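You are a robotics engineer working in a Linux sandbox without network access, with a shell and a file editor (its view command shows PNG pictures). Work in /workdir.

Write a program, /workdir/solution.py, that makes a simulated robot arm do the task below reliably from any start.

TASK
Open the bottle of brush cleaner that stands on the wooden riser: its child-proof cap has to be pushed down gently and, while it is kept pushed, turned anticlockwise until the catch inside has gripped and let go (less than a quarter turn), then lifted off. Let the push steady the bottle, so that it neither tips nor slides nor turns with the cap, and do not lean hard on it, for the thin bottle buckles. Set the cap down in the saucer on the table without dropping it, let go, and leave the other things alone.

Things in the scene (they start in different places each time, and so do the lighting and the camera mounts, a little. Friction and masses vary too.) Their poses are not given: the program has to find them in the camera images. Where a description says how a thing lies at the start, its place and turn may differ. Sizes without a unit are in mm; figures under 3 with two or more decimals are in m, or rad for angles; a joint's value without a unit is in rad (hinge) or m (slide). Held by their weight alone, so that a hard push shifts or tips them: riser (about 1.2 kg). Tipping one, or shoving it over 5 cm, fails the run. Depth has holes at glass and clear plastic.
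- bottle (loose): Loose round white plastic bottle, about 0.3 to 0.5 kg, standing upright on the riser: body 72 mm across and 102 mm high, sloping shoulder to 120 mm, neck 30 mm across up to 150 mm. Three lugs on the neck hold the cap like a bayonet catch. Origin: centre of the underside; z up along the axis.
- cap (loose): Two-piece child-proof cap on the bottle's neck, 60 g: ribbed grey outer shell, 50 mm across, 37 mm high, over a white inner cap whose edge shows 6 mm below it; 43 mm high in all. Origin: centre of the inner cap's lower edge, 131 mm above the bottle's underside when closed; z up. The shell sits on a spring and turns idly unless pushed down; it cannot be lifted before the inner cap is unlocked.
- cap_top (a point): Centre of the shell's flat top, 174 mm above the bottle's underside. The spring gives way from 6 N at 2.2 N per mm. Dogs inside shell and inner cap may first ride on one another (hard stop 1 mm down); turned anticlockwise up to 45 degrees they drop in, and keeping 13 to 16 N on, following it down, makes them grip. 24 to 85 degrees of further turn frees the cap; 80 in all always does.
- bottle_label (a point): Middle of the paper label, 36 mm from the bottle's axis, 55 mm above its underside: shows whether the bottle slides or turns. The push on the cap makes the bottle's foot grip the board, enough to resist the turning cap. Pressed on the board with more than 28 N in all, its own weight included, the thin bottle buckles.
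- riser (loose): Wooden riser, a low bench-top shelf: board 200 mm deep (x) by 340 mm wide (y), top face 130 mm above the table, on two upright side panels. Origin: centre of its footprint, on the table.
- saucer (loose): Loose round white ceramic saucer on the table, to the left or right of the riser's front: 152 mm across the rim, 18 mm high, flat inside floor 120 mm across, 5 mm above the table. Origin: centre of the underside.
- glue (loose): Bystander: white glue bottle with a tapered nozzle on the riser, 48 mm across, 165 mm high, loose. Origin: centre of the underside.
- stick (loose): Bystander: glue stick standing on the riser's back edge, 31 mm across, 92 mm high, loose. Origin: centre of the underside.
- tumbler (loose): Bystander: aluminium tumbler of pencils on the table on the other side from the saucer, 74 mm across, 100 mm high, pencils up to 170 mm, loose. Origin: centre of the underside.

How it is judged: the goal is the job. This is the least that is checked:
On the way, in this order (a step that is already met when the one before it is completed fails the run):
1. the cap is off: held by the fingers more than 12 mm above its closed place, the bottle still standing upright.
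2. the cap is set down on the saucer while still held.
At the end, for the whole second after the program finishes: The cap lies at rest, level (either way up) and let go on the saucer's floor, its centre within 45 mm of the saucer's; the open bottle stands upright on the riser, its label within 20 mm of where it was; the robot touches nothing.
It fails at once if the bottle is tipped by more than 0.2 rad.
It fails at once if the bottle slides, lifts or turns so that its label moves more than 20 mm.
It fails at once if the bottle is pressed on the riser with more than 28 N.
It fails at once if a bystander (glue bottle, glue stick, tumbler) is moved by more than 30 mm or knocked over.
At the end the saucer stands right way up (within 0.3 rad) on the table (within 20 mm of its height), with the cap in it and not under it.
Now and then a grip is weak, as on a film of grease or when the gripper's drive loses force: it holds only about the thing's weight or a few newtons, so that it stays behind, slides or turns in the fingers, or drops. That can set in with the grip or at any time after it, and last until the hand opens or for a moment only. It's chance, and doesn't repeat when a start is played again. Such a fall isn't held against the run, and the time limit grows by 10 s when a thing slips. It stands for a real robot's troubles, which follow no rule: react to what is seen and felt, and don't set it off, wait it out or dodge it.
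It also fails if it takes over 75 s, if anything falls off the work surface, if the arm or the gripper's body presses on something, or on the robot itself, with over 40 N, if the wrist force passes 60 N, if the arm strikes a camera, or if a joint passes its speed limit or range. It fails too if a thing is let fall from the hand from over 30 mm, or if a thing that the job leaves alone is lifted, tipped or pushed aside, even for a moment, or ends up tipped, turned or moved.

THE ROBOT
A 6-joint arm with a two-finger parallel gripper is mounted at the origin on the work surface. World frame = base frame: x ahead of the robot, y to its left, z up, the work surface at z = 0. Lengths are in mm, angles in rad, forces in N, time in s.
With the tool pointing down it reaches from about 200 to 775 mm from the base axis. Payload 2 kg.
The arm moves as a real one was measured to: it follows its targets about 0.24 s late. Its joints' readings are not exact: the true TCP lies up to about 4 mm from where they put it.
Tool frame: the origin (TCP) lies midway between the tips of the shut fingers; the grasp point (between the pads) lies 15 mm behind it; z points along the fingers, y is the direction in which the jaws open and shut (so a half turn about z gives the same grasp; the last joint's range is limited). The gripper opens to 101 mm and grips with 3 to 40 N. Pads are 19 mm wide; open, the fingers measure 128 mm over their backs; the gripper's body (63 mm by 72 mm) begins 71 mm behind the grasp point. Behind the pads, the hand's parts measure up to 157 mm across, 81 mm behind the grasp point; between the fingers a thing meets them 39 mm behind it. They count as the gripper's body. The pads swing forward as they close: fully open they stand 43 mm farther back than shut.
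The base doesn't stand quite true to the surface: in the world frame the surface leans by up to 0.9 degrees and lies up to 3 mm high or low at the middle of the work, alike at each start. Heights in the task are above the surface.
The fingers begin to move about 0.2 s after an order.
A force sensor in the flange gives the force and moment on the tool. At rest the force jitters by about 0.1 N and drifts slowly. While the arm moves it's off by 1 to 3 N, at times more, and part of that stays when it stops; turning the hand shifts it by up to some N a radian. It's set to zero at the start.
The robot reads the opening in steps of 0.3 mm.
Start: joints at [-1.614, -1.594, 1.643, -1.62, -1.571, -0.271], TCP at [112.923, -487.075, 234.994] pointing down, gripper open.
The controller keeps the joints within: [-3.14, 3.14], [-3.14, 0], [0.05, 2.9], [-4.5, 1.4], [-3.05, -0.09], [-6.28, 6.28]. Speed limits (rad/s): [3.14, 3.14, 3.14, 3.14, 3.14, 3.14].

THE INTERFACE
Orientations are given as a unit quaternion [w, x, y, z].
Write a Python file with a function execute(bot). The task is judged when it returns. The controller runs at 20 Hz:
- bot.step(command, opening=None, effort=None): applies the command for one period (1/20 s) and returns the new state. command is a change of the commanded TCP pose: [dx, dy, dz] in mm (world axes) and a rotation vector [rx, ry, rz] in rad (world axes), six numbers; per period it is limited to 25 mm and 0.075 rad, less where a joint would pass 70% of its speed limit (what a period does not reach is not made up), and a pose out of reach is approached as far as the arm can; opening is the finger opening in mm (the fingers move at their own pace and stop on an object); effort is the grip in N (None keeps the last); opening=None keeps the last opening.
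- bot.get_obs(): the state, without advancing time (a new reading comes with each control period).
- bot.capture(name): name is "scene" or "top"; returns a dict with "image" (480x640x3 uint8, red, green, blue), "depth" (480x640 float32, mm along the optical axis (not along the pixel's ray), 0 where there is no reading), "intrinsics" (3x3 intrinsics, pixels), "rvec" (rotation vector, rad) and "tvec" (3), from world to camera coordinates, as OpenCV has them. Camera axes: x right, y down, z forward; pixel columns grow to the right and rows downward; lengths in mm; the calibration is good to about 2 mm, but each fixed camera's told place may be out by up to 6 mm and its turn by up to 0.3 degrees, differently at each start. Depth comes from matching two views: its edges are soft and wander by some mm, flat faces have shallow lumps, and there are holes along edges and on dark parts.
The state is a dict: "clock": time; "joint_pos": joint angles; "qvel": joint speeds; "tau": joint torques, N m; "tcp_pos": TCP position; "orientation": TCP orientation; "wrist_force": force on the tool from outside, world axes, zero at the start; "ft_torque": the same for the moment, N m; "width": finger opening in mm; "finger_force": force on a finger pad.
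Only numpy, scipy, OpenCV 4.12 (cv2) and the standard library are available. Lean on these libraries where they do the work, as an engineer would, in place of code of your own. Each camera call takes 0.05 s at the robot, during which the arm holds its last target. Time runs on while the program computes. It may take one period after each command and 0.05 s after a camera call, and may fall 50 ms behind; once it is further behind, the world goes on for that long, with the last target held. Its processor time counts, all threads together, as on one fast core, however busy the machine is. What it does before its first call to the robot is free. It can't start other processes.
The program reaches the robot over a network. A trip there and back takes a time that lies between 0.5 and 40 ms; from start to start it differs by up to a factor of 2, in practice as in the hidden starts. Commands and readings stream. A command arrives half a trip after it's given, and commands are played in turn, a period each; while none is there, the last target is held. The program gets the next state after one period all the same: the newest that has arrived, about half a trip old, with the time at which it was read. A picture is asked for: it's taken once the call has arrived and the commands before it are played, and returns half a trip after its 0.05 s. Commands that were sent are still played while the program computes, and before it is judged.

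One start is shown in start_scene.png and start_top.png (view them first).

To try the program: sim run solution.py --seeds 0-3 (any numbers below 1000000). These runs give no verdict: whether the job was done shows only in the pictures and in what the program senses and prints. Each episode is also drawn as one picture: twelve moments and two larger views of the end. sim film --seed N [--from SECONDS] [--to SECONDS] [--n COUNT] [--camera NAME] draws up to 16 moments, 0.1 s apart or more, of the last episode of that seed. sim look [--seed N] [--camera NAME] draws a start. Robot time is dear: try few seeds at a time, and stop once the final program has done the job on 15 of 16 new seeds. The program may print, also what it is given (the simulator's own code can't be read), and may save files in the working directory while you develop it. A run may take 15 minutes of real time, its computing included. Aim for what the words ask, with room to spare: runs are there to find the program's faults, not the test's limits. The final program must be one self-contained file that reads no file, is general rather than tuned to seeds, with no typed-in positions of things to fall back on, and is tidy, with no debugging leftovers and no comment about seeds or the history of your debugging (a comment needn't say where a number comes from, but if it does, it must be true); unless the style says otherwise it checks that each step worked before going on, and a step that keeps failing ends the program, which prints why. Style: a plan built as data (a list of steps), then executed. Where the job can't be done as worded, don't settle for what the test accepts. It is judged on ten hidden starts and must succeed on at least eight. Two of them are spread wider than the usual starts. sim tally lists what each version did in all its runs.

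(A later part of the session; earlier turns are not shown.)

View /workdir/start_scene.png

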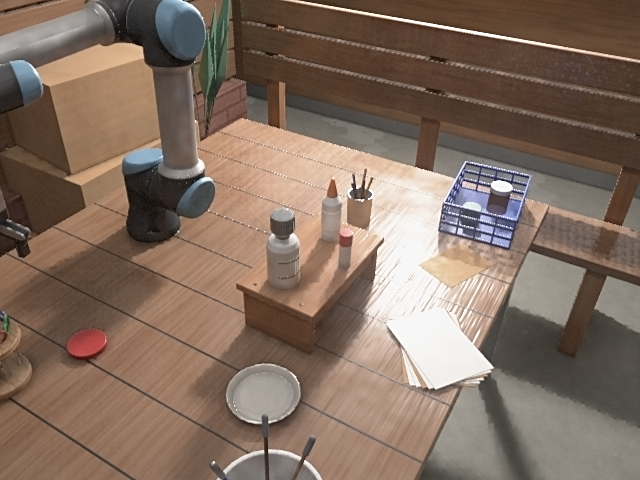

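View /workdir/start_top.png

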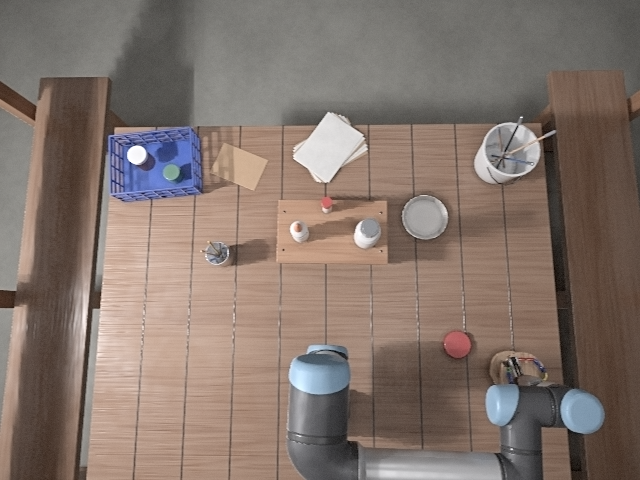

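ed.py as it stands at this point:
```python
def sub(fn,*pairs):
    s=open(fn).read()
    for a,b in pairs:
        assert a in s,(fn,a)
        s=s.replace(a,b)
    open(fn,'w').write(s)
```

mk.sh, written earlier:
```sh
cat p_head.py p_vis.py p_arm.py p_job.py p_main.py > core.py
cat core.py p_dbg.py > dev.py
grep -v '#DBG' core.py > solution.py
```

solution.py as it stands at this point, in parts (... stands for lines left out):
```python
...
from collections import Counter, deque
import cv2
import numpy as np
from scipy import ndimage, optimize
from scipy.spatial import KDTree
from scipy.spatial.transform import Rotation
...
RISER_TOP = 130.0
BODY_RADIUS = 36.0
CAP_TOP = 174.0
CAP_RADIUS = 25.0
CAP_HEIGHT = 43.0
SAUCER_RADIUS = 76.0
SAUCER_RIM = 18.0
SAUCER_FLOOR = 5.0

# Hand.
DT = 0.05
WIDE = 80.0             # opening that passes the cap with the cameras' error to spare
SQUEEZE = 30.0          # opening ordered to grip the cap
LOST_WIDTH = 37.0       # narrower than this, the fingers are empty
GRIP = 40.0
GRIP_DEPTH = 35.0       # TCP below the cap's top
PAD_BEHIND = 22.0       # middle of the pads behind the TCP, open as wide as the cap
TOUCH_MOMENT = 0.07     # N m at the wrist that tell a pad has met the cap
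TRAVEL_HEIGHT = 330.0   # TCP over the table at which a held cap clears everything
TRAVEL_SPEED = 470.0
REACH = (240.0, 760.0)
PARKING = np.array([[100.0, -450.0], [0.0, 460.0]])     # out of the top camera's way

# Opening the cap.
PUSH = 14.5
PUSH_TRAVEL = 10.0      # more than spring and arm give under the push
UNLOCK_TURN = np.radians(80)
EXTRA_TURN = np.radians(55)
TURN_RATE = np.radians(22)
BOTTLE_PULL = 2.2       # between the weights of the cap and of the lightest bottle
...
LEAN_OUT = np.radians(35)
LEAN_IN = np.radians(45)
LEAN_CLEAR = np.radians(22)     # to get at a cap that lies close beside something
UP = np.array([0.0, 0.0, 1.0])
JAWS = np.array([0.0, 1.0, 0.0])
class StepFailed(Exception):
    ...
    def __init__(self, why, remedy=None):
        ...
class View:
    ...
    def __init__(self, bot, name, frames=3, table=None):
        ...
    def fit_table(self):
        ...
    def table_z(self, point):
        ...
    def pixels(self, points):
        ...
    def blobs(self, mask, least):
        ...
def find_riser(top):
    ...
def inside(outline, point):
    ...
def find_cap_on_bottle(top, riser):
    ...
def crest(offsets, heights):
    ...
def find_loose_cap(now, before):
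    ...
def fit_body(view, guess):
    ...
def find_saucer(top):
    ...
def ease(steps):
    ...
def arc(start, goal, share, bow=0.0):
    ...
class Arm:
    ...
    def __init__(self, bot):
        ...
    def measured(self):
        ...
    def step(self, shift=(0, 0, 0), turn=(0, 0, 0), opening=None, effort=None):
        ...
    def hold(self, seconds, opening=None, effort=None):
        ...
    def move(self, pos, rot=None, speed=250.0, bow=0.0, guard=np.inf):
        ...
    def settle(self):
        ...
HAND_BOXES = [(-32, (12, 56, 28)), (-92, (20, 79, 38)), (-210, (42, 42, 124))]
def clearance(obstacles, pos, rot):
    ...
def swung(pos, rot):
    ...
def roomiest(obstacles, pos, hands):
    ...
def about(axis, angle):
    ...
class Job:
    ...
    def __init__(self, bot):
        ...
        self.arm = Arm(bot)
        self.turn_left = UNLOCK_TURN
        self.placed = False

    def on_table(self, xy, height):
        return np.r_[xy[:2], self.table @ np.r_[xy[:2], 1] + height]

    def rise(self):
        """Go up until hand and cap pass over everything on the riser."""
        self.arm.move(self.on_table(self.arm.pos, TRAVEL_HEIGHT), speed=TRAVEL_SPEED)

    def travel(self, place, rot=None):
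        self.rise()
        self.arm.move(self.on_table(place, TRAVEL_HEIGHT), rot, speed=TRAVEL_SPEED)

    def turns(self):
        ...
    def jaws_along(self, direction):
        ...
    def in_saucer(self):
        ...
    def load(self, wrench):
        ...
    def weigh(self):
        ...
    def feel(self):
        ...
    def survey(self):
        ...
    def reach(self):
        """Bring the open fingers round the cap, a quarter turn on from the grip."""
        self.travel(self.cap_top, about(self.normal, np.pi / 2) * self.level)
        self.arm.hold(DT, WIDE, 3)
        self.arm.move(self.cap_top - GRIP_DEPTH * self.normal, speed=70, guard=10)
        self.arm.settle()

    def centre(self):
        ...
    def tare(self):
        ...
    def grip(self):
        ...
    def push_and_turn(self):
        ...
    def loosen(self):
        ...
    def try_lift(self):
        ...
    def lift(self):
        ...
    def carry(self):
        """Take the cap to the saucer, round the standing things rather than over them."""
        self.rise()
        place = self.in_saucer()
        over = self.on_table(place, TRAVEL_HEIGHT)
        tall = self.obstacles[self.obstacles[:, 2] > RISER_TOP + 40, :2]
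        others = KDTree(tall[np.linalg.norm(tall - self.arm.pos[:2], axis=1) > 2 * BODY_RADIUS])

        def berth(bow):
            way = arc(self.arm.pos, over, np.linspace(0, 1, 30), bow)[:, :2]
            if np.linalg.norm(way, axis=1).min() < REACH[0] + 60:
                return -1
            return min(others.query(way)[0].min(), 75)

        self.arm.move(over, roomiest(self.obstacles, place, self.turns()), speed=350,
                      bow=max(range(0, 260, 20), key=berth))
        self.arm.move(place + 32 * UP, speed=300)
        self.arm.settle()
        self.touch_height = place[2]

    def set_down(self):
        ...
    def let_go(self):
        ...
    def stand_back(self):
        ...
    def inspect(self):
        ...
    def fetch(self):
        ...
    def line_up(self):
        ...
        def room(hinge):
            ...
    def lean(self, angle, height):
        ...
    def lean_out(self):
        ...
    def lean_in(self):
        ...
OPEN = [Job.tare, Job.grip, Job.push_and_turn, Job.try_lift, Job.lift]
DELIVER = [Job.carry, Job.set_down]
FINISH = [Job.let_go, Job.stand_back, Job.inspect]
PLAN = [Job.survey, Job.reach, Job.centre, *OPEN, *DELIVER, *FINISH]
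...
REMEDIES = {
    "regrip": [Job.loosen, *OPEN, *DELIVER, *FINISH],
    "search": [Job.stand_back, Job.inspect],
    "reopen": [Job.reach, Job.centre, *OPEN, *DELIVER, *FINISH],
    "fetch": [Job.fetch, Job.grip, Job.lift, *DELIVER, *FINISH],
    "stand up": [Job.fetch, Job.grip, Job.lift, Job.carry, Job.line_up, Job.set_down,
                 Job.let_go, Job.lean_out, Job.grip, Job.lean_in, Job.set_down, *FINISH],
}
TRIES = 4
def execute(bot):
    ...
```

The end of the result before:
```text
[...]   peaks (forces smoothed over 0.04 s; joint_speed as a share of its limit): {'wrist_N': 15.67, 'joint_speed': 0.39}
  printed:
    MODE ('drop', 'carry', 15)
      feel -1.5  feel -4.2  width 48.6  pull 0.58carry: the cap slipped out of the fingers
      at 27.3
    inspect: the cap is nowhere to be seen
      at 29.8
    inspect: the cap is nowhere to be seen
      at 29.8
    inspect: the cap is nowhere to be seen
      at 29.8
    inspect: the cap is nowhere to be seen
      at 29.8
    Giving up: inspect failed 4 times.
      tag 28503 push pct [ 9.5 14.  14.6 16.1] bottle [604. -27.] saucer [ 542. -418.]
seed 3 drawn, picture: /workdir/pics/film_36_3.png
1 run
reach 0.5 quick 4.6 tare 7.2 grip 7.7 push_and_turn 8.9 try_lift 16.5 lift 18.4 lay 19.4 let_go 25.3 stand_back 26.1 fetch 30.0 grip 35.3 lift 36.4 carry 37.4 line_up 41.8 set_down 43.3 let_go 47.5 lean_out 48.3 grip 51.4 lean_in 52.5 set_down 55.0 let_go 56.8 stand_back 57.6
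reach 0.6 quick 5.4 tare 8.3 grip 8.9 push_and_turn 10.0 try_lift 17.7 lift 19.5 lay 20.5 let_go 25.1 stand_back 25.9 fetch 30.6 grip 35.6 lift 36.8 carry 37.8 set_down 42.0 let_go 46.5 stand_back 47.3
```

```bash
cd /workdir; python3 -c "
import cv2,numpy as np
a=cv2.imread('pics/film_35_4.png')
z=np.hstack([cv2.resize(a[850:940,155:275],(600,450),interpolation=2),cv2.resize(a[865:955,915:1035],(600,450),interpolation=2)])
cv2.imwrite('a.png',np.vstack([a[225:],z,cv2.imread('pics/film_36_3.png')[675:]]))"
```

View /workdir/a.png

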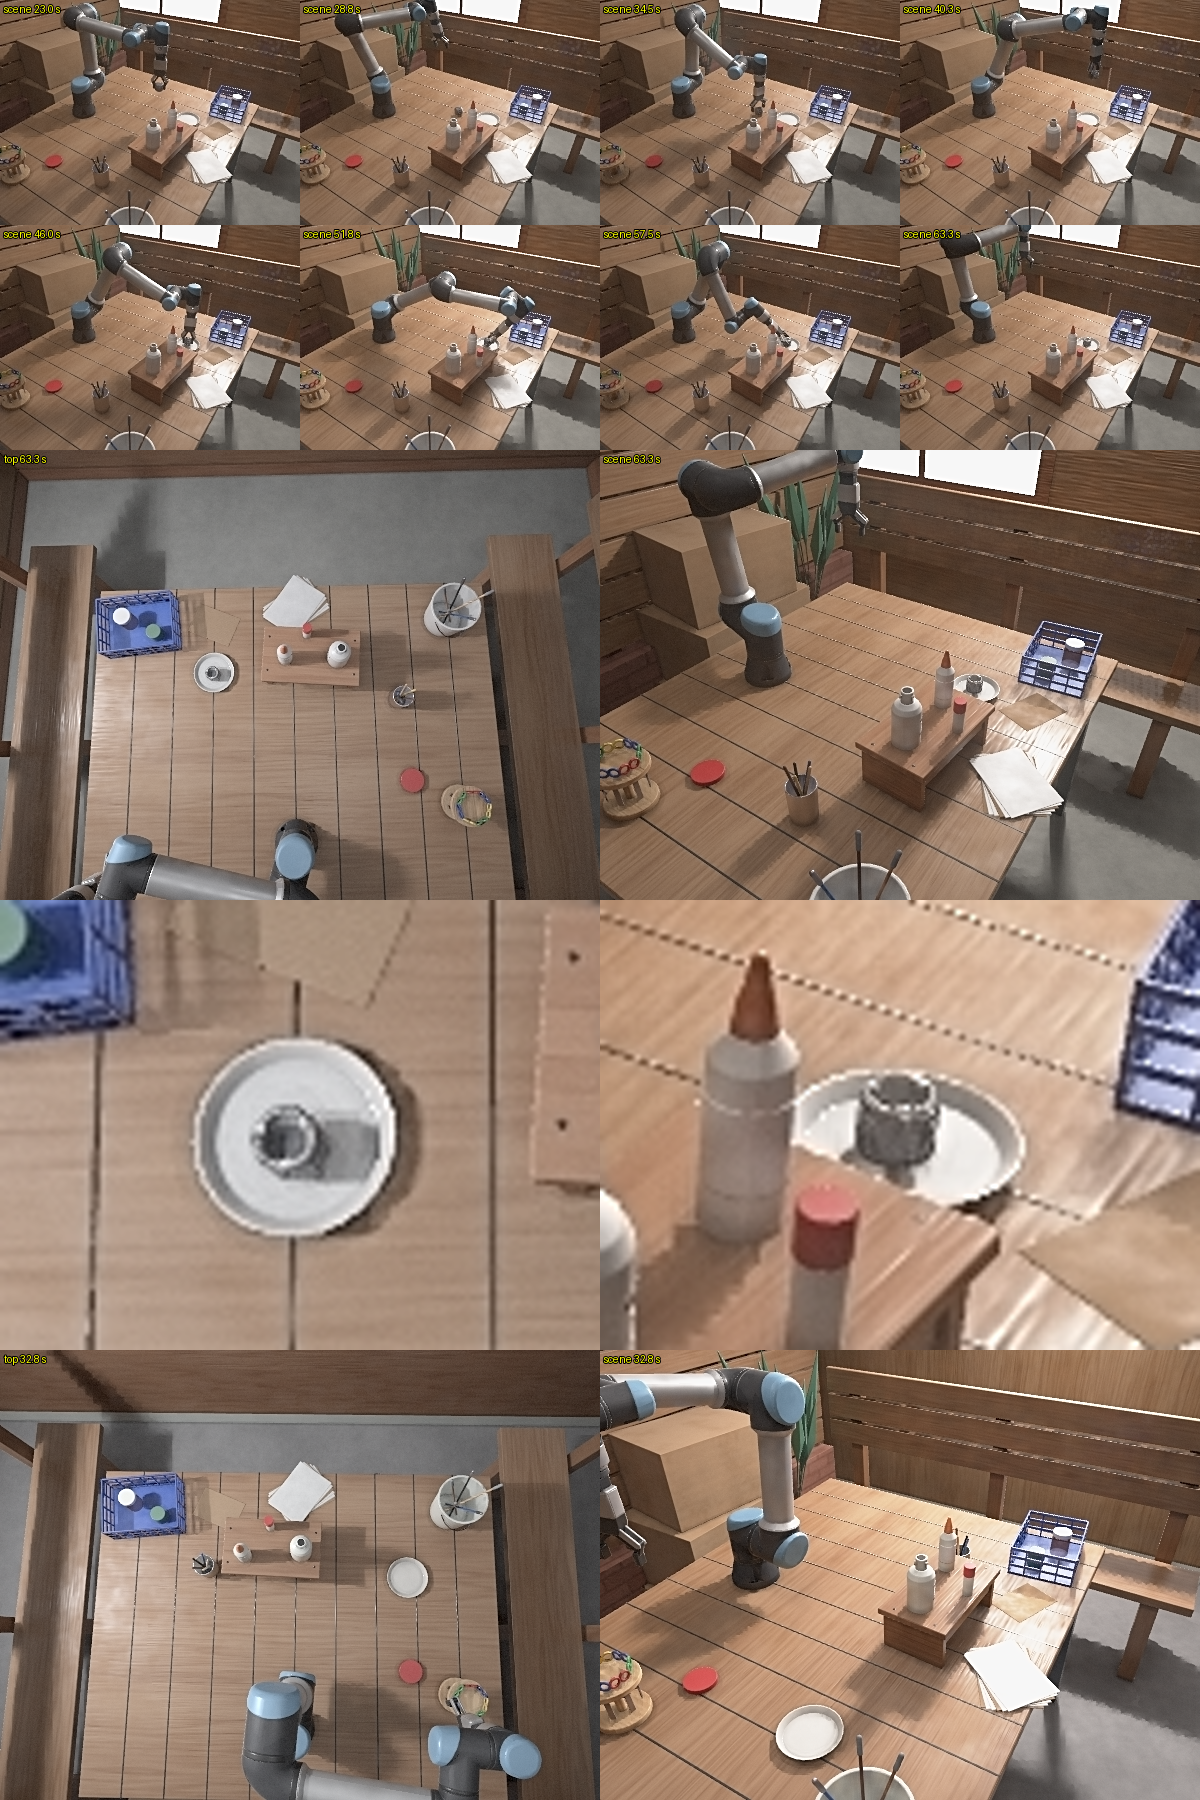

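```bash
cd /workdir; python3 - <<'E'
from ed import sub
sub('p_head.py',('LOST_WIDTH = 37.0','LOST_WIDTH = 34.0'),('SQUEEZE = 30.0','SQUEEZE = 28.0'),
('REACH = (240.0, 760.0)\n','TRAVEL_REACH = 735.0    # the arm reaches less far at that height\nREACH = (240.0, 775.0)\n'),
('TRAVEL_SPEED = 470.0\n',''),('REACH = (240','TRAVEL_SPEED = 470.0\nREACH = (240'))
sub('p_job.py',('''    def rise(self):''','''    def over(self, place):
        """The point at travel height over a place, or the nearest within reach."""
        return self.on_table(place[:2] * min(1, TRAVEL_REACH / np.hypot(*place[:2])),
                             TRAVEL_HEIGHT)

    def rise(self):'''),
('self.on_table(self.arm.pos, TRAVEL_HEIGHT)','self.over(self.arm.pos)'),
('self.on_table(place, TRAVEL_HEIGHT)','self.over(place)'),
('''        self.arm.hold(DT, WIDE, 3)
''','''        self.arm.hold(DT, WIDE, 3)
        self.arm.settle()
'''))
E
sh mk.sh; sim run solution.py --seeds 100-115
```

```bash
cd /workdir; cat solution.py
```

```text
seed 100: ran (42.27 s)
  peaks (forces smoothed over 0.04 s; joint_speed as a share of its limit): {'wrist_N': 15.61, 'joint_speed': 0.4}
  printed:
    Done: the bottle is open and its cap lies in the saucer.
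seed 101: ran (42.4 s, 0.05 s of it while the program computed)
  peaks (forces smoothed over 0.04 s; joint_speed as a share of its limit): {'wrist_N': 14.32, 'joint_speed': 0.57}
  printed:
    Done: the bottle is open and its cap lies in the saucer.
seed 102: ran (40.79 s, 0.05 s of it while the program computed)
  peaks (forces smoothed over 0.04 s; joint_speed as a share of its limit): {'wrist_N': 15.54, 'joint_speed': 0.39}
  printed:
    Done: the bottle is open and its cap lies in the saucer.
seed 103: ran (41.27 s)
  peaks (forces smoothed over 0.04 s; joint_speed as a share of its limit): {'wrist_N': 15.79, 'joint_speed': 0.39}
  printed:
    Done: the bottle is open and its cap lies in the saucer.
seed 104: ran (41.15 s, 0.05 s of it while the program computed)
  peaks (forces smoothed over 0.04 s; joint_speed as a share of its limit): {'wrist_N': 14.7, 'joint_speed': 0.57}
  printed:
    Done: the bottle is open and its cap lies in the saucer.
seed 105: ran (40.94 s, 0.1 s of it while the program computed)
  peaks (forces smoothed over 0.04 s; joint_speed as a share of its limit): {'wrist_N': 14.23, 'joint_speed': 0.39}
  printed:
    Done: the bottle is open and its cap lies in the saucer.
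seed 106: ran (41.34 s, 0.05 s of it while the program computed)
  peaks (forces smoothed over 0.04 s; joint_speed as a share of its limit): {'wrist_N': 16.1, 'joint_speed': 0.39}
  printed:
    Done: the bottle is open and its cap lies in the saucer.
seed 107: ran (41.38 s, 0.06 s of it while the program computed)
  peaks (forces smoothed over 0.04 s; joint_speed as a share of its limit): {'wrist_N': 14.6, 'joint_speed': 0.56}
  printed:
    Done: the bottle is open and its cap lies in the saucer.
seed 108: ran (41.63 s, 0.07 s of it while the program computed)
  peaks (forces smoothed over 0.04 s; joint_speed as a share of its limit): {'wrist_N': 16.01, 'joint_speed': 0.55}
  printed:
    Done: the bottle is open and its cap lies in the saucer.
seed 109: ran (41.93 s)
  peaks (forces smoothed over 0.04 s; joint_speed as a share of its limit): {'wrist_N': 14.47, 'joint_speed': 0.57}
  printed:
    Done: the bottle is open and its cap lies in the saucer.
seed 110: ran (41.49 s, 0.05 s of it while the program computed)
  peaks (forces smoothed over 0.04 s; joint_speed as a share of its limit): {'wrist_N': 16.06, 'joint_speed': 0.39}
  printed:
    Done: the bottle is open and its cap lies in the saucer.
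seed 111: ran (41.57 s, 0.05 s of it while the program computed)
  peaks (forces smoothed over 0.04 s; joint_speed as a share of its limit): {'wrist_N': 15.93, 'joint_speed': 0.57}
  printed:
    Done: the bottle is open and its cap lies in the saucer.
seed 112: ran (40.76 s, 0.09 s of it while the program computed)
  peaks (forces smoothed over 0.04 s; joint_speed as a share of its limit): {'wrist_N': 16.7, 'joint_speed': 0.57}
  printed:
    Done: the bottle is open and its cap lies in the saucer.
seed 113: ran (41.13 s, 0.12 s of it while the program computed)
  peaks (forces smoothed over 0.04 s; joint_speed as a share of its limit): {'wrist_N': 16.06, 'joint_speed': 0.39}
  printed:
    Done: the bottle is open and its cap lies in the saucer.
seed 114: ran (41.58 s)
  peaks (forces smoothed over 0.04 s; joint_speed as a share of its limit): {'wrist_N': 14.04, 'joint_speed': 0.56}
  printed:
    Done: the bottle is open and its cap lies in the saucer.
seed 115: ran (40.16 s, 0.11 s of it while the program computed)
  peaks (forces smoothed over 0.04 s; joint_speed as a share of its limit): {'wrist_N': 15.35, 'joint_speed': 0.39}
  printed:
    Done: the bottle is open and its cap lies in the saucer.
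seed 100 drawn, picture: /workdir/pics/film_52_100.png
seed 101 drawn, picture: /workdir/pics/film_52_101.png
seed 102 drawn, picture: /workdir/pics/film_52_102.png
seed 103 drawn, picture: /workdir/pics/film_52_103.png
seed 104 drawn, picture: /workdir/pics/film_52_104.png
seed 105 drawn, picture: /workdir/pics/film_52_105.png
seed 106 drawn, picture: /workdir/pics/film_52_106.png
seed 107 drawn, picture: /workdir/pics/film_52_107.png
seed 108 drawn, picture: /workdir/pics/film_52_108.png
seed 109 drawn, picture: /workdir/pics/film_52_109.png
seed 110 drawn, picture: /workdir/pics/film_52_110.png
seed 111 drawn, picture: /workdir/pics/film_52_111.png
seed 112 drawn, picture: /workdir/pics/film_52_112.png
seed 113 drawn, picture: /workdir/pics/film_52_113.png
seed 114 drawn, picture: /workdir/pics/film_52_114.png
seed 115 drawn, picture: /workdir/pics/film_52_115.png
16 run
```

```text
"""Open the child-proof bottle on the riser and set its cap down in the saucer.

The cameras place the bottle to about a centimetre; light touches of the closing
fingers then find the cap's axis. Units: mm, rad, N, s.
"""
from collections import Counter, deque

import cv2
import numpy as np
from scipy import ndimage, optimize
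from scipy.spatial import KDTree
from scipy.spatial.transform import Rotation

cv2.setNumThreads(1)

# Things.
RISER_TOP = 130.0
BODY_RADIUS = 36.0
CAP_TOP = 174.0
CAP_RADIUS = 25.0
CAP_HEIGHT = 43.0
SAUCER_RADIUS = 76.0
SAUCER_RIM = 18.0
SAUCER_FLOOR = 5.0

# Hand.
DT = 0.05
WIDE = 80.0             # opening that passes the cap with the cameras' error to spare
SQUEEZE = 28.0          # opening ordered to grip the cap
LOST_WIDTH = 34.0       # narrower than this, the fingers are empty
GRIP = 40.0
GRIP_DEPTH = 35.0       # TCP below the cap's top
PAD_BEHIND = 22.0       # middle of the pads behind the TCP, open as wide as the cap
TOUCH_MOMENT = 0.07     # N m at the wrist that tell a pad has met the cap
TRAVEL_HEIGHT = 330.0   # TCP over the table at which a held cap clears everything
TRAVEL_REACH = 735.0    # the arm reaches less far at that height
TRAVEL_SPEED = 470.0
REACH = (240.0, 775.0)
PARKING = np.array([[100.0, -450.0], [0.0, 460.0]])     # out of the top camera's way

# Opening the cap.
PUSH = 14.5
PUSH_TRAVEL = 10.0      # more than spring and arm give under the push
UNLOCK_TURN = np.radians(80)
EXTRA_TURN = np.radians(55)
TURN_RATE = np.radians(22)
BOTTLE_PULL = 2.2       # between the weights of the cap and of the lightest bottle

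# Standing up a cap that lies on its side: the hand leans out, grips, and leans in.
LEAN_OUT = np.radians(35)
LEAN_IN = np.radians(45)
LEAN_CLEAR = np.radians(22)     # to get at a cap that lies close beside something

UP = np.array([0.0, 0.0, 1.0])
JAWS = np.array([0.0, 1.0, 0.0])


class StepFailed(Exception):
    """A step's check did not pass; `remedy` names the plan to go on with."""

    def __init__(self, why, remedy=None):
        super().__init__(why)
        self.remedy = remedy


# ---------------------------------------------------------------- seeing

class View:
    """A few averaged frames of one camera, as world points over the table."""

    def __init__(self, bot, name, frames=3, table=None):
        shots = [bot.capture(name) for _ in range(frames)]
        depths = np.array([s["depth"] for s in shots])
        count = (depths > 0).sum(0)
        depth = depths.sum(0) / np.maximum(count, 1)
        self.image = np.mean([s["image"] for s in shots], 0).astype(np.float32)
        self.intrinsics = shots[0]["intrinsics"]
        self.rotation = cv2.Rodrigues(np.asarray(shots[0]["rvec"], float))[0]
        self.eye = -self.rotation.T @ shots[0]["tvec"]
        v, u = np.indices(depth.shape)
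        self.rays = (np.dstack([u, v, np.ones_like(u)]).reshape(-1, 3)
                     @ (np.linalg.inv(self.intrinsics).T @ self.rotation)).reshape(*u.shape, 3)
        self.points = self.eye + self.rays * depth[..., None]
        x, y = self.points[..., 0], self.points[..., 1]
        self.valid = (count > 0) & (x > 0) & (np.abs(np.hypot(x, y) - 520) < 350)
        self.table = self.fit_table() if table is None else table
        self.height = self.points[..., 2] - self.table_z(self.points)

    def fit_table(self):
        near = self.points[self.valid & (np.abs(self.points[..., 2]) < 35)][::15]
        if len(near) < 200:
            raise StepFailed("the table is not in view")
        design = np.c_[near[:, :2], np.ones(len(near))]
        return optimize.least_squares(lambda p: design @ p - near[:, 2], np.zeros(3),
                                      lambda p: design.copy(), loss="cauchy", f_scale=3.0,
                                      x_scale=[1e-3, 1e-3, 1]).x

    def table_z(self, point):
        return point[..., 0] * self.table[0] + point[..., 1] * self.table[1] + self.table[2]

    def pixels(self, points):
        p = (points - self.eye) @ (self.intrinsics @ self.rotation).T
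        return (p[..., :2] / p[..., 2:]).astype(np.float32)

    def blobs(self, mask, least):
        labels, count = ndimage.label(mask & self.valid)
        sizes = np.bincount(labels.ravel())
        return [labels == i for i in range(1, count + 1) if sizes[i] >= least]


def find_riser(top):
    """Corners of the board: the largest level patch at the riser's height."""
    level = ndimage.binary_opening(np.abs(top.height - RISER_TOP) < 10, np.ones((3, 3)))
    patches = top.blobs(level, 2000)
    if not patches:
        raise StepFailed("no riser in view")
    board = top.points[max(patches, key=np.sum)][:, :2]
    return cv2.boxPoints(cv2.minAreaRect(board.astype(np.float32)))


def inside(outline, point):
    """How far a point lies inside an outline (negative: outside)."""
    return cv2.pointPolygonTest(outline, (float(point[0]), float(point[1])), True)


def find_cap_on_bottle(top, riser):
    """Middle and height of the widest patch at the cap's height over the riser, or None."""
    patches = [b for b in top.blobs(np.abs(top.height - RISER_TOP - CAP_TOP - 7) < 18, 90)
               if inside(riser, top.points[b].mean(0)) > 0]
    if not patches:
        return None
    cap = max(patches, key=np.sum)
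    return top.points[cap][:, :2].mean(0), np.median(top.height[cap])


def crest(offsets, heights):
    """Direction of the ridge if the heights curve like the cap's side, else None."""
    x, y = offsets.T
    if len(x) < 25:
        return None
    k = np.linalg.lstsq(np.c_[x * x, 2 * x * y, y * y, x, y, np.ones_like(x)], heights,
                        rcond=None)[0]
    bends, directions = np.linalg.eigh([k[:2], k[1:3]])
    return np.r_[directions[:, 1], 0] if bends[0] < -0.3 / CAP_RADIUS else None


def find_loose_cap(now, before):
    """The cap-sized thing that has newly appeared low in a view, or None.

    Returns its middle, its height and, if it lies on its side, its axis.
    """
    risen = before.valid & (now.height - before.height > 15) & (now.height < RISER_TOP + 65)
    blobs = now.blobs(ndimage.binary_opening(risen & (now.height > 15)), 50)
    for blob in sorted(blobs, key=np.sum, reverse=True):
        points, heights = now.points[blob][:, :2], now.height[blob]
        summit = np.percentile(heights, 85)
        crown = points[heights > summit - 15].astype(np.float32)
        middle, radius = cv2.minEnclosingCircle(crown)
        if 14 < radius < 48 and np.hypot(*middle) > REACH[0]:
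            middle = (crown.mean(0) + middle) / 2
            height = summit - np.median(before.height[blob])
            core = (np.linalg.norm(points - middle, axis=1) < 15) & (heights > summit - 15)
            tall = height > CAP_HEIGHT + 2
            return middle, height, crest(points[core] - middle, heights[core]) if tall else None
    return None


def fit_body(view, guess):
    """Axis of the bottle's body from a side view, or None if too little shows."""
    near = np.linalg.norm(view.points[..., :2] - guess, axis=-1) < BODY_RADIUS + 22
    wall = view.points[view.valid & near & (np.abs(view.height - RISER_TOP - 60) < 35)][:, :2]
    if len(wall) < 250:
        return None
    return optimize.least_squares(lambda c: np.linalg.norm(wall - c, axis=1) - BODY_RADIUS,
                                  guess, loss="cauchy", f_scale=2.0).x


def find_saucer(top):
    """Centre of the low, white disc of the saucer's size with the clearest rim."""
    cell = 3.0
    grid = np.dstack(np.meshgrid(np.arange(50, 900, cell), np.arange(-850, 850, cell), [0.0],
                                 indexing="ij"))
    grid[..., 2] = top.table_z(grid) + SAUCER_RIM
    pixels = top.pixels(grid)
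    white = cv2.remap(top.image.min(2), pixels, None, cv2.INTER_LINEAR)
    low = cv2.remap((top.valid & (np.abs(top.height - 8) < 20)).astype(np.float32),
                    pixels, None, cv2.INTER_NEAREST)
    white = cv2.GaussianBlur(np.log(white + 10), (0, 0), 1.0)
    slope = np.array(np.gradient(white))
    slope /= np.hypot(*slope) + 0.02
    offsets = np.mgrid[-30:31, -30:31] * cell
    radius = np.hypot(*offsets)
    ring = np.exp(-0.5 * ((radius - SAUCER_RADIUS) / 2.5) ** 2)
    inward = -offsets / np.maximum(radius, 1) * ring / ring.sum()
    score = sum(cv2.filter2D(s, -1, k) for s, k in zip(slope, inward))
    disc = (radius < SAUCER_RADIUS) / np.sum(radius < SAUCER_RADIUS)
    score[cv2.filter2D(low, -1, disc) < 0.5] = 0
    best = np.unravel_index(score.argmax(), score.shape)
    if score[best] < 0.42:
        raise StepFailed("no saucer in view")
    return grid[best][:2]


# ---------------------------------------------------------------- moving

def ease(steps):
    t = np.linspace(0, 1, steps + 1)
    return t * t * (3 - 2 * t)


def arc(start, goal, share, bow=0.0):
    """Points on a way that curves about the base, its middle drawn inwards by `bow`."""
    a, b = (np.array([np.hypot(*p[:2]), np.arctan2(p[1], p[0]), p[2]]) for p in (start, goal))
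    radius, angle, z = (a + np.outer(share, b - a)).T
    radius = radius - bow * np.sin(np.pi * share)
    return np.c_[radius * np.cos(angle), radius * np.sin(angle), z]


class Arm:
    """Keeps the commanded pose and the latest state."""

    def __init__(self, bot):
        self.bot = bot
        self.state = bot.get_obs()
        self.pos, self.rot = self.measured()
        self.holding = False

    def measured(self):
        return (np.array(self.state["tcp_pos"], float),
                Rotation.from_quat(np.roll(self.state["orientation"], -1)))

    def step(self, shift=(0, 0, 0), turn=(0, 0, 0), opening=None, effort=None):
        """One period; returns the force and moment at the wrist."""
        self.pos = self.pos + shift
        self.rot = Rotation.from_rotvec(turn) * self.rot
        self.state = self.bot.step(np.r_[shift, turn].astype(float), opening, effort)
        if self.holding and self.state["width"] < LOST_WIDTH:
            self.holding = False
            raise StepFailed("the cap slipped out of the fingers", "search")
        return np.r_[self.state["wrist_force"], self.state["ft_torque"]]

    def hold(self, seconds, opening=None, effort=None):
        """Stand still; returns the mean force and moment over that time."""
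        return np.mean([self.step(opening=opening, effort=effort)
                        for _ in range(round(seconds / DT))], 0)

    def move(self, pos, rot=None, speed=250.0, bow=0.0, guard=np.inf):
        """Smooth move along an arc; backs off if the hand is pushed up by `guard` N."""
        start = self.pos
        turn = np.zeros(3) if rot is None else (rot * self.rot.inv()).as_rotvec()
        way = arc(start, pos, ease(40), bow)
        pace = 40 * np.linalg.norm(np.diff(way, axis=0), axis=1).max()
        swing = 40 * np.abs(np.diff(np.arctan2(way[:, 1], way[:, 0]))).max()
        spin = 1.5 * np.linalg.norm(turn)
        seconds = max(pace / speed, spin / 1.3, swing / 1.2, (spin + swing) / 1.9,
                      np.sqrt(pace / 250), 0.2)
        share = ease(int(np.ceil(seconds / DT)))
        free = self.state["wrist_force"][2]
        for point, part in zip(arc(start, pos, share[1:], bow), np.diff(share)):
            if self.step(point - self.pos, part * turn)[2] - free > guard:
                self.step(15 * UP)
                raise StepFailed("the hand met something on the way down", "search")

    def settle(self):
        """Let the lagging arm arrive, and check that it has."""
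        self.hold(0.5)
        pos, rot = self.measured()
        if np.linalg.norm(pos - self.pos) > 3 or (rot * self.rot.inv()).magnitude() > 0.03:
            self.pos, self.rot = pos, rot
            raise StepFailed("the arm did not reach its target")


# Boxes round the fingers, their links and the body: (middle along tool z, half sizes).
HAND_BOXES = [(-32, (12, 56, 28)), (-92, (20, 79, 38)), (-210, (42, 42, 124))]


def clearance(obstacles, pos, rot):
    """Distance from the hand at a pose to the nearest few obstacle points."""
    local = rot.inv().apply(obstacles - pos)
    gaps = np.min([np.linalg.norm(np.maximum(np.abs(local - UP * z) - half, 0), axis=1)
                   for z, half in HAND_BOXES], 0)
    return np.partition(gaps, 3)[3]


def swung(pos, rot):
    """The TCP of a leaning hand whose pads are where an upright hand's at `pos` would be."""
    return pos + PAD_BEHIND * (UP + rot.apply(UP))


def roomiest(obstacles, pos, hands):
    """The first of some hand orientations with ample room at a place, else the best."""
    near = obstacles[np.argsort(np.linalg.norm((obstacles - pos)[:, :2], axis=1))[:3000]]
    return max(hands, key=lambda rot: min(clearance(near, swung(pos, rot), rot), 50))


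def about(axis, angle):
    return Rotation.from_rotvec(axis * angle)


# ---------------------------------------------------------------- the steps

class Job:
    """What is known so far, and the steps that plans are made of."""

    def __init__(self, bot):
        self.bot = bot
        self.arm = Arm(bot)
        self.turn_left = UNLOCK_TURN
        self.placed = False

    def on_table(self, xy, height):
        return np.r_[xy[:2], self.table @ np.r_[xy[:2], 1] + height]

    def over(self, place):
        """The point at travel height over a place, or the nearest within reach."""
        return self.on_table(place[:2] * min(1, TRAVEL_REACH / np.hypot(*place[:2])),
                             TRAVEL_HEIGHT)

    def rise(self):
        """Go up until hand and cap pass over everything on the riser."""
        self.arm.move(self.over(self.arm.pos), speed=TRAVEL_SPEED)

    def travel(self, place, rot=None):
        self.rise()
        self.arm.move(self.over(place), rot, speed=TRAVEL_SPEED)

    def turns(self):
        """The hand turned about the vertical, the smaller turns first."""
        return [about(self.normal, angle) * self.arm.rot
                for angle in sorted(np.radians(np.arange(-90, 91, 15)), key=abs)]

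    def jaws_along(self, direction):
        """The upright hand, nearest its starting turn, that opens along a direction."""
        jaws = self.level.apply(JAWS)
        angle = np.arctan2(np.cross(jaws, direction)[2], jaws @ direction)
        return about(self.normal, (angle + np.pi / 2) % np.pi - np.pi / 2) * self.level

    def in_saucer(self):
        """Where the TCP is when the held cap stands in the saucer."""
        return self.on_table(self.saucer + self.camera_error,
                             SAUCER_FLOOR + CAP_HEIGHT - GRIP_DEPTH)

    def load(self, wrench):
        """A reading less the sensor's offset, which shifts as the hand turns."""
        turned = (self.arm.measured()[1] * self.zero_rot.inv()).as_rotvec() @ self.normal
        return wrench - self.zero - self.turn_drift * turned

    def weigh(self):
        """Shoulder torque as a weight at the hand; it drifts less than the wrist sensor."""
        torques = []
        for _ in range(6):
            self.arm.step()
            torques.append(self.arm.state["tau"][1])
        swing = self.arm.state["joint_pos"][0]
        return -1000 * np.mean(torques) / (self.arm.pos[:2] @ [np.cos(swing), np.sin(swing)])

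    def feel(self):
        """Close slowly until one pad meets the cap; returns the way to its middle."""
        arm = self.arm
        rest = arm.hold(0.25)
        jaws = arm.rot.apply(JAWS)
        lever = np.cross(-self.normal, jaws)
        for opening in np.arange(WIDE - 6, LOST_WIDTH, -0.6):
            moment = (arm.step(opening=opening, effort=3) - rest)[3:] @ lever
            if abs(moment) > TOUCH_MOMENT or arm.state["finger_force"] > 2:
                offset = np.sign(moment) * max(arm.state["width"] / 2 - CAP_RADIUS, 0)
                arm.hold(0.3, WIDE)
                return offset * jaws
        raise StepFailed("the fingers found no cap", "search")

    # Opening the bottle.

    def survey(self):
        self.views = {name: View(self.bot, name) for name in ("top", "scene")}
        top, scene = self.views.values()
        self.table = (top.table + scene.table) / 2
        self.normal = np.r_[-self.table[:2], 1] / np.linalg.norm(np.r_[self.table[:2], 1])
        self.level = Rotation.from_rotvec(np.cross(UP, self.normal)) * self.arm.rot
        self.riser = find_riser(top)
        self.saucer = find_saucer(top)
        cap = find_cap_on_bottle(top, self.riser)
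        if cap is None:
            raise StepFailed("no capped bottle on the riser")
        self.bottle = cap[0]
        body = fit_body(scene, self.bottle)
        agreed = body is not None and np.linalg.norm(body - self.bottle) < 25
        self.camera_error = (body - self.bottle) / 2 if agreed else np.zeros(2)
        self.cap_top = self.on_table(self.bottle + self.camera_error, RISER_TOP + CAP_TOP)
        self.obstacles = top.points[top.valid & (top.height > 35) & (top.height < 320)][::2]

    def reach(self):
        """Bring the open fingers round the cap, a quarter turn on from the grip."""
        self.travel(self.cap_top, about(self.normal, np.pi / 2) * self.level)
        self.arm.hold(DT, WIDE, 3)
        self.arm.settle()
        self.arm.move(self.cap_top - GRIP_DEPTH * self.normal, speed=70, guard=10)
        self.arm.settle()

    def centre(self):
        """Feel for the cap's axis in two directions."""
        arm = self.arm
        turned = arm.hold(0.2)
        arm.move(arm.pos + self.feel(), self.level)
        arm.settle()
        self.turn_drift = (turned - arm.hold(0.2)) / (np.pi / 2)
        arm.move(arm.pos + self.feel())
        arm.settle()
        self.grip_pos = arm.pos

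    def tare(self):
        self.zero, self.zero_rot = self.arm.hold(0.25), self.arm.rot
        self.empty_weight = self.weigh()

    def grip(self):
        arm = self.arm
        arm.hold(0.35, 2 * CAP_RADIUS + 6, 5)
        arm.hold(0.4, SQUEEZE, 5)
        arm.hold(0.4, SQUEEZE, GRIP)
        if not LOST_WIDTH < arm.state["width"] < WIDE - 10:
            raise StepFailed("the fingers did not close on the cap", "search")
        arm.holding = True
        self.placed = False

    def push_and_turn(self):
        """Keep the push on, give way sideways, and turn only while the push is right."""
        if self.turn_left <= 0:
            return
        arm = self.arm
        load = self.load(arm.step())
        push, rate, fastest, finished = load[2], 0.0, 0.08, 0
        for _ in range(round(14 / DT)):
            push += 0.5 * (load[:3] @ self.normal - push)
            lack = PUSH - push
            # The first push may meet the dogs' hard stop; after that only the spring gives.
            if lack < 1:
                fastest = 0.14
            down = np.clip(0.012 * lack + 0.04 * max(lack - 1.2, 0), -0.2, fastest)
            aside = np.clip(0.04 * np.cross(self.normal, load[3:]), -0.05, 0.05)
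            rate = min(rate + 0.25, np.clip(2 * (1.6 - abs(lack)), 0, 1))
            turn = min(rate * TURN_RATE * DT, self.turn_left)
            self.turn_left -= turn
            load = self.load(arm.step(aside - down * self.normal, turn * self.normal))
            if (self.grip_pos - arm.pos) @ self.normal > PUSH_TRAVEL:
                raise StepFailed("the fingers slid down the cap", "regrip")
            finished += self.turn_left <= 0
            if finished * DT > 0.4:
                return
        raise StepFailed("the push could not be kept on", "regrip")

    def loosen(self):
        """Let go of the cap on the bottle, ready to take a fresh grip."""
        self.let_go()
        self.arm.move(np.r_[self.arm.pos[:2], self.grip_pos[2]])
        self.arm.settle()

    def try_lift(self):
        """Lift a few millimetres and weigh what hangs in the hand."""
        arm = self.arm
        seat = np.r_[arm.pos[:2], self.grip_pos[2]]
        arm.move(seat + 5 * self.normal, speed=14)
        arm.hold(0.4)
        weight = self.weigh() - self.empty_weight
        locked = weight > BOTTLE_PULL
        if locked or arm.state["finger_force"] < GRIP / 4:
            arm.move(seat, speed=8)
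            arm.hold(0.3)
            self.turn_left = EXTRA_TURN if locked else 0.0
            raise StepFailed("the cap is still locked" if locked else "the grip is weak", "regrip")

    def lift(self):
        self.arm.move(self.arm.pos - 40 * self.arm.rot.apply(UP), speed=60)

    # Putting the cap down.

    def carry(self):
        """Take the cap to the saucer, round the standing things rather than over them."""
        self.rise()
        place = self.in_saucer()
        over = self.over(place)
        tall = self.obstacles[self.obstacles[:, 2] > RISER_TOP + 40, :2]
        others = KDTree(tall[np.linalg.norm(tall - self.arm.pos[:2], axis=1) > 2 * BODY_RADIUS])

        def berth(bow):
            way = arc(self.arm.pos, over, np.linspace(0, 1, 30), bow)[:, :2]
            if np.linalg.norm(way, axis=1).min() < REACH[0] + 60:
                return -1
            return min(others.query(way)[0].min(), 75)

        self.arm.move(over, roomiest(self.obstacles, place, self.turns()), speed=350,
                      bow=max(range(0, 260, 20), key=berth))
        self.arm.move(place + 32 * UP, speed=300)
        self.arm.settle()
        self.touch_height = place[2]

    def set_down(self):
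        """Lower until the saucer is felt, or the cap must have slid up in the fingers."""
        arm = self.arm
        recent = deque([arm.hold(0.2)[2]] * 12, maxlen=12)
        while arm.pos[2] > self.touch_height - 10:
            speed = 12 if arm.pos[2] > self.touch_height + 8 else 5
            recent.append(arm.step(-UP * speed * DT)[2])
            free = np.median(recent)
            if recent[-1] - free > 1.5:
                arm.step(UP * (arm.measured()[0][2] - 0.3 - arm.pos[2]))
                arm.hold(0.4)
                if arm.hold(0.15)[2] - free > 1.2:
                    break
        self.placed = True

    def let_go(self):
        arm = self.arm
        arm.holding = False
        arm.hold(0.3, arm.state["width"] + 5, 5)
        arm.hold(0.5, WIDE)
        if arm.state["width"] < 2 * CAP_RADIUS + 10:
            raise StepFailed("the fingers did not open")

    def stand_back(self):
        self.arm.hold(DT, WIDE)
        self.travel(min(PARKING, key=lambda p: np.linalg.norm(p - self.arm.pos[:2])), self.level)
        self.arm.settle()

    def inspect(self):
        """Look for the cap: passes only if it was set down and the bottle still stands."""
        top = View(self.bot, "top", table=self.views["top"].table)
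        cap = find_cap_on_bottle(top, self.riser)
        if cap is not None:
            self.cap_top = self.on_table(cap[0] + self.camera_error, cap[1])
            raise StepFailed("the cap is on the bottle", "reopen")
        around = np.linalg.norm(top.points[..., :2] - self.bottle, axis=-1) < BODY_RADIUS
        if np.sum(around & top.valid & (top.height > RISER_TOP + 90)) < 150:
            raise StepFailed("the bottle no longer stands in its place")
        self.saucer = find_saucer(top)
        cap = find_loose_cap(top, self.views["top"]) or find_loose_cap(
            View(self.bot, "scene", table=self.views["scene"].table), self.views["scene"])
        if cap is None:
            raise StepFailed("the cap is nowhere to be seen")
        self.cap_seen, height, self.cap_axis = cap
        if self.cap_axis is not None:
            raise StepFailed("the cap lies on its side", "stand up")
        central = np.linalg.norm(self.cap_seen - self.saucer) < 35
        if not (self.placed and central and height < CAP_HEIGHT + 6):
            raise StepFailed("the cap is not properly set down in the saucer", "fetch")

    # Recovering a fallen cap.

    def fetch(self):
        """Bring the open fingers round the cap where it has come to lie."""
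        on_riser = inside(self.riser, self.cap_seen) > 0
        on_saucer = np.linalg.norm(self.cap_seen - self.saucer) < SAUCER_RADIUS
        ground = RISER_TOP if on_riser else SAUCER_FLOOR if on_saucer else 0.0
        place = self.on_table(self.cap_seen + self.camera_error, ground + CAP_HEIGHT - GRIP_DEPTH)
        rim = [self.on_table(self.saucer + SAUCER_RADIUS * np.array([np.cos(a), np.sin(a)]),
                             SAUCER_RIM) for a in np.arange(0, 2 * np.pi, 0.05)]
        # Points where the cap now lies can only be the blur of a depth edge.
        things = self.obstacles[np.linalg.norm(self.obstacles - place - 35 * UP, axis=1) > 45]
        hands = self.turns() if self.cap_axis is None else [self.jaws_along(self.cap_axis)]
        rot = roomiest(np.r_[things, rim], place, hands)
        if clearance(things, place, rot) < 12:
            rot = roomiest(things, place, [hand * about(JAWS, lean) for hand in hands
                                           for lean in (-LEAN_CLEAR, LEAN_CLEAR)])
        place = swung(place, rot)
        if not REACH[0] < np.hypot(*place[:2]) < REACH[1] or clearance(things, place, rot) < 3:
            raise StepFailed("the cap lies where the hand cannot get at it")
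        above = place - 45 * rot.apply(UP)
        self.travel(above, rot)
        self.arm.move(above, speed=350, guard=20)
        self.arm.move(place, speed=45, guard=10)
        self.arm.settle()

    def line_up(self):
        """Turn the cap, held by its ends, to point roughly at the base, with room to lean."""
        place = self.in_saucer()
        inward = -np.r_[place[:2], 0] / np.hypot(*place[:2])

        def room(hinge):
            return min(30, *(clearance(self.obstacles, place,
                                       about(hinge, lean) * self.jaws_along(hinge))
                             for lean in (-LEAN_OUT, LEAN_IN)))

        self.hinge = max((about(UP, a).apply(np.cross(UP, inward))
                          for a in np.radians([0, -20, 20, -40, 40])), key=room)
        self.arm.move(self.arm.pos, self.jaws_along(np.cross(UP, self.hinge)))
        self.arm.settle()

    def lean(self, angle, height):
        """Lean the hand about the hinge, the pads' middle at a height in the saucer."""
        rot = about(self.hinge, angle) * self.jaws_along(self.hinge)
        middle = self.on_table(self.in_saucer(), SAUCER_FLOOR + height)
        self.arm.move(middle + rot.apply([0, 0, PAD_BEHIND]), rot)

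    def lean_out(self):
        self.lean(0, CAP_RADIUS + 2)
        self.lean(-LEAN_OUT, CAP_RADIUS + 2)
        self.arm.settle()

    def lean_in(self):
        self.lean(-LEAN_OUT, CAP_RADIUS + 20)
        self.lean(LEAN_IN, CAP_RADIUS + 15)
        self.arm.settle()
        self.touch_height = self.arm.pos[2] - 15


# ---------------------------------------------------------------- the plan

OPEN = [Job.tare, Job.grip, Job.push_and_turn, Job.try_lift, Job.lift]
DELIVER = [Job.carry, Job.set_down]
FINISH = [Job.let_go, Job.stand_back, Job.inspect]
PLAN = [Job.survey, Job.reach, Job.centre, *OPEN, *DELIVER, *FINISH]

# What replaces the rest of the plan when a step fails; without a remedy it is repeated.
REMEDIES = {
    "regrip": [Job.loosen, *OPEN, *DELIVER, *FINISH],
    "search": [Job.stand_back, Job.inspect],
    "reopen": [Job.reach, Job.centre, *OPEN, *DELIVER, *FINISH],
    "fetch": [Job.fetch, Job.grip, Job.lift, *DELIVER, *FINISH],
    "stand up": [Job.fetch, Job.grip, Job.lift, Job.carry, Job.line_up, Job.set_down,
                 Job.let_go, Job.lean_out, Job.grip, Job.lean_in, Job.set_down, *FINISH],
}
TRIES = 4


def execute(bot):
    job = Job(bot)
    steps, failures = deque(PLAN), Counter()
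    while steps:
        step = steps.popleft()
        try:
            step(job)
        except StepFailed as failure:
            failures[step] += 1
            print(f"{step.__name__}: {failure}")
            if failures[step] >= TRIES:
                print(f"Giving up: {step.__name__} failed {TRIES} times.")
                return
            steps = deque(REMEDIES[failure.remedy] if failure.remedy else [step, *steps])
    print("Done: the bottle is open and its cap lies in the saucer.")
```

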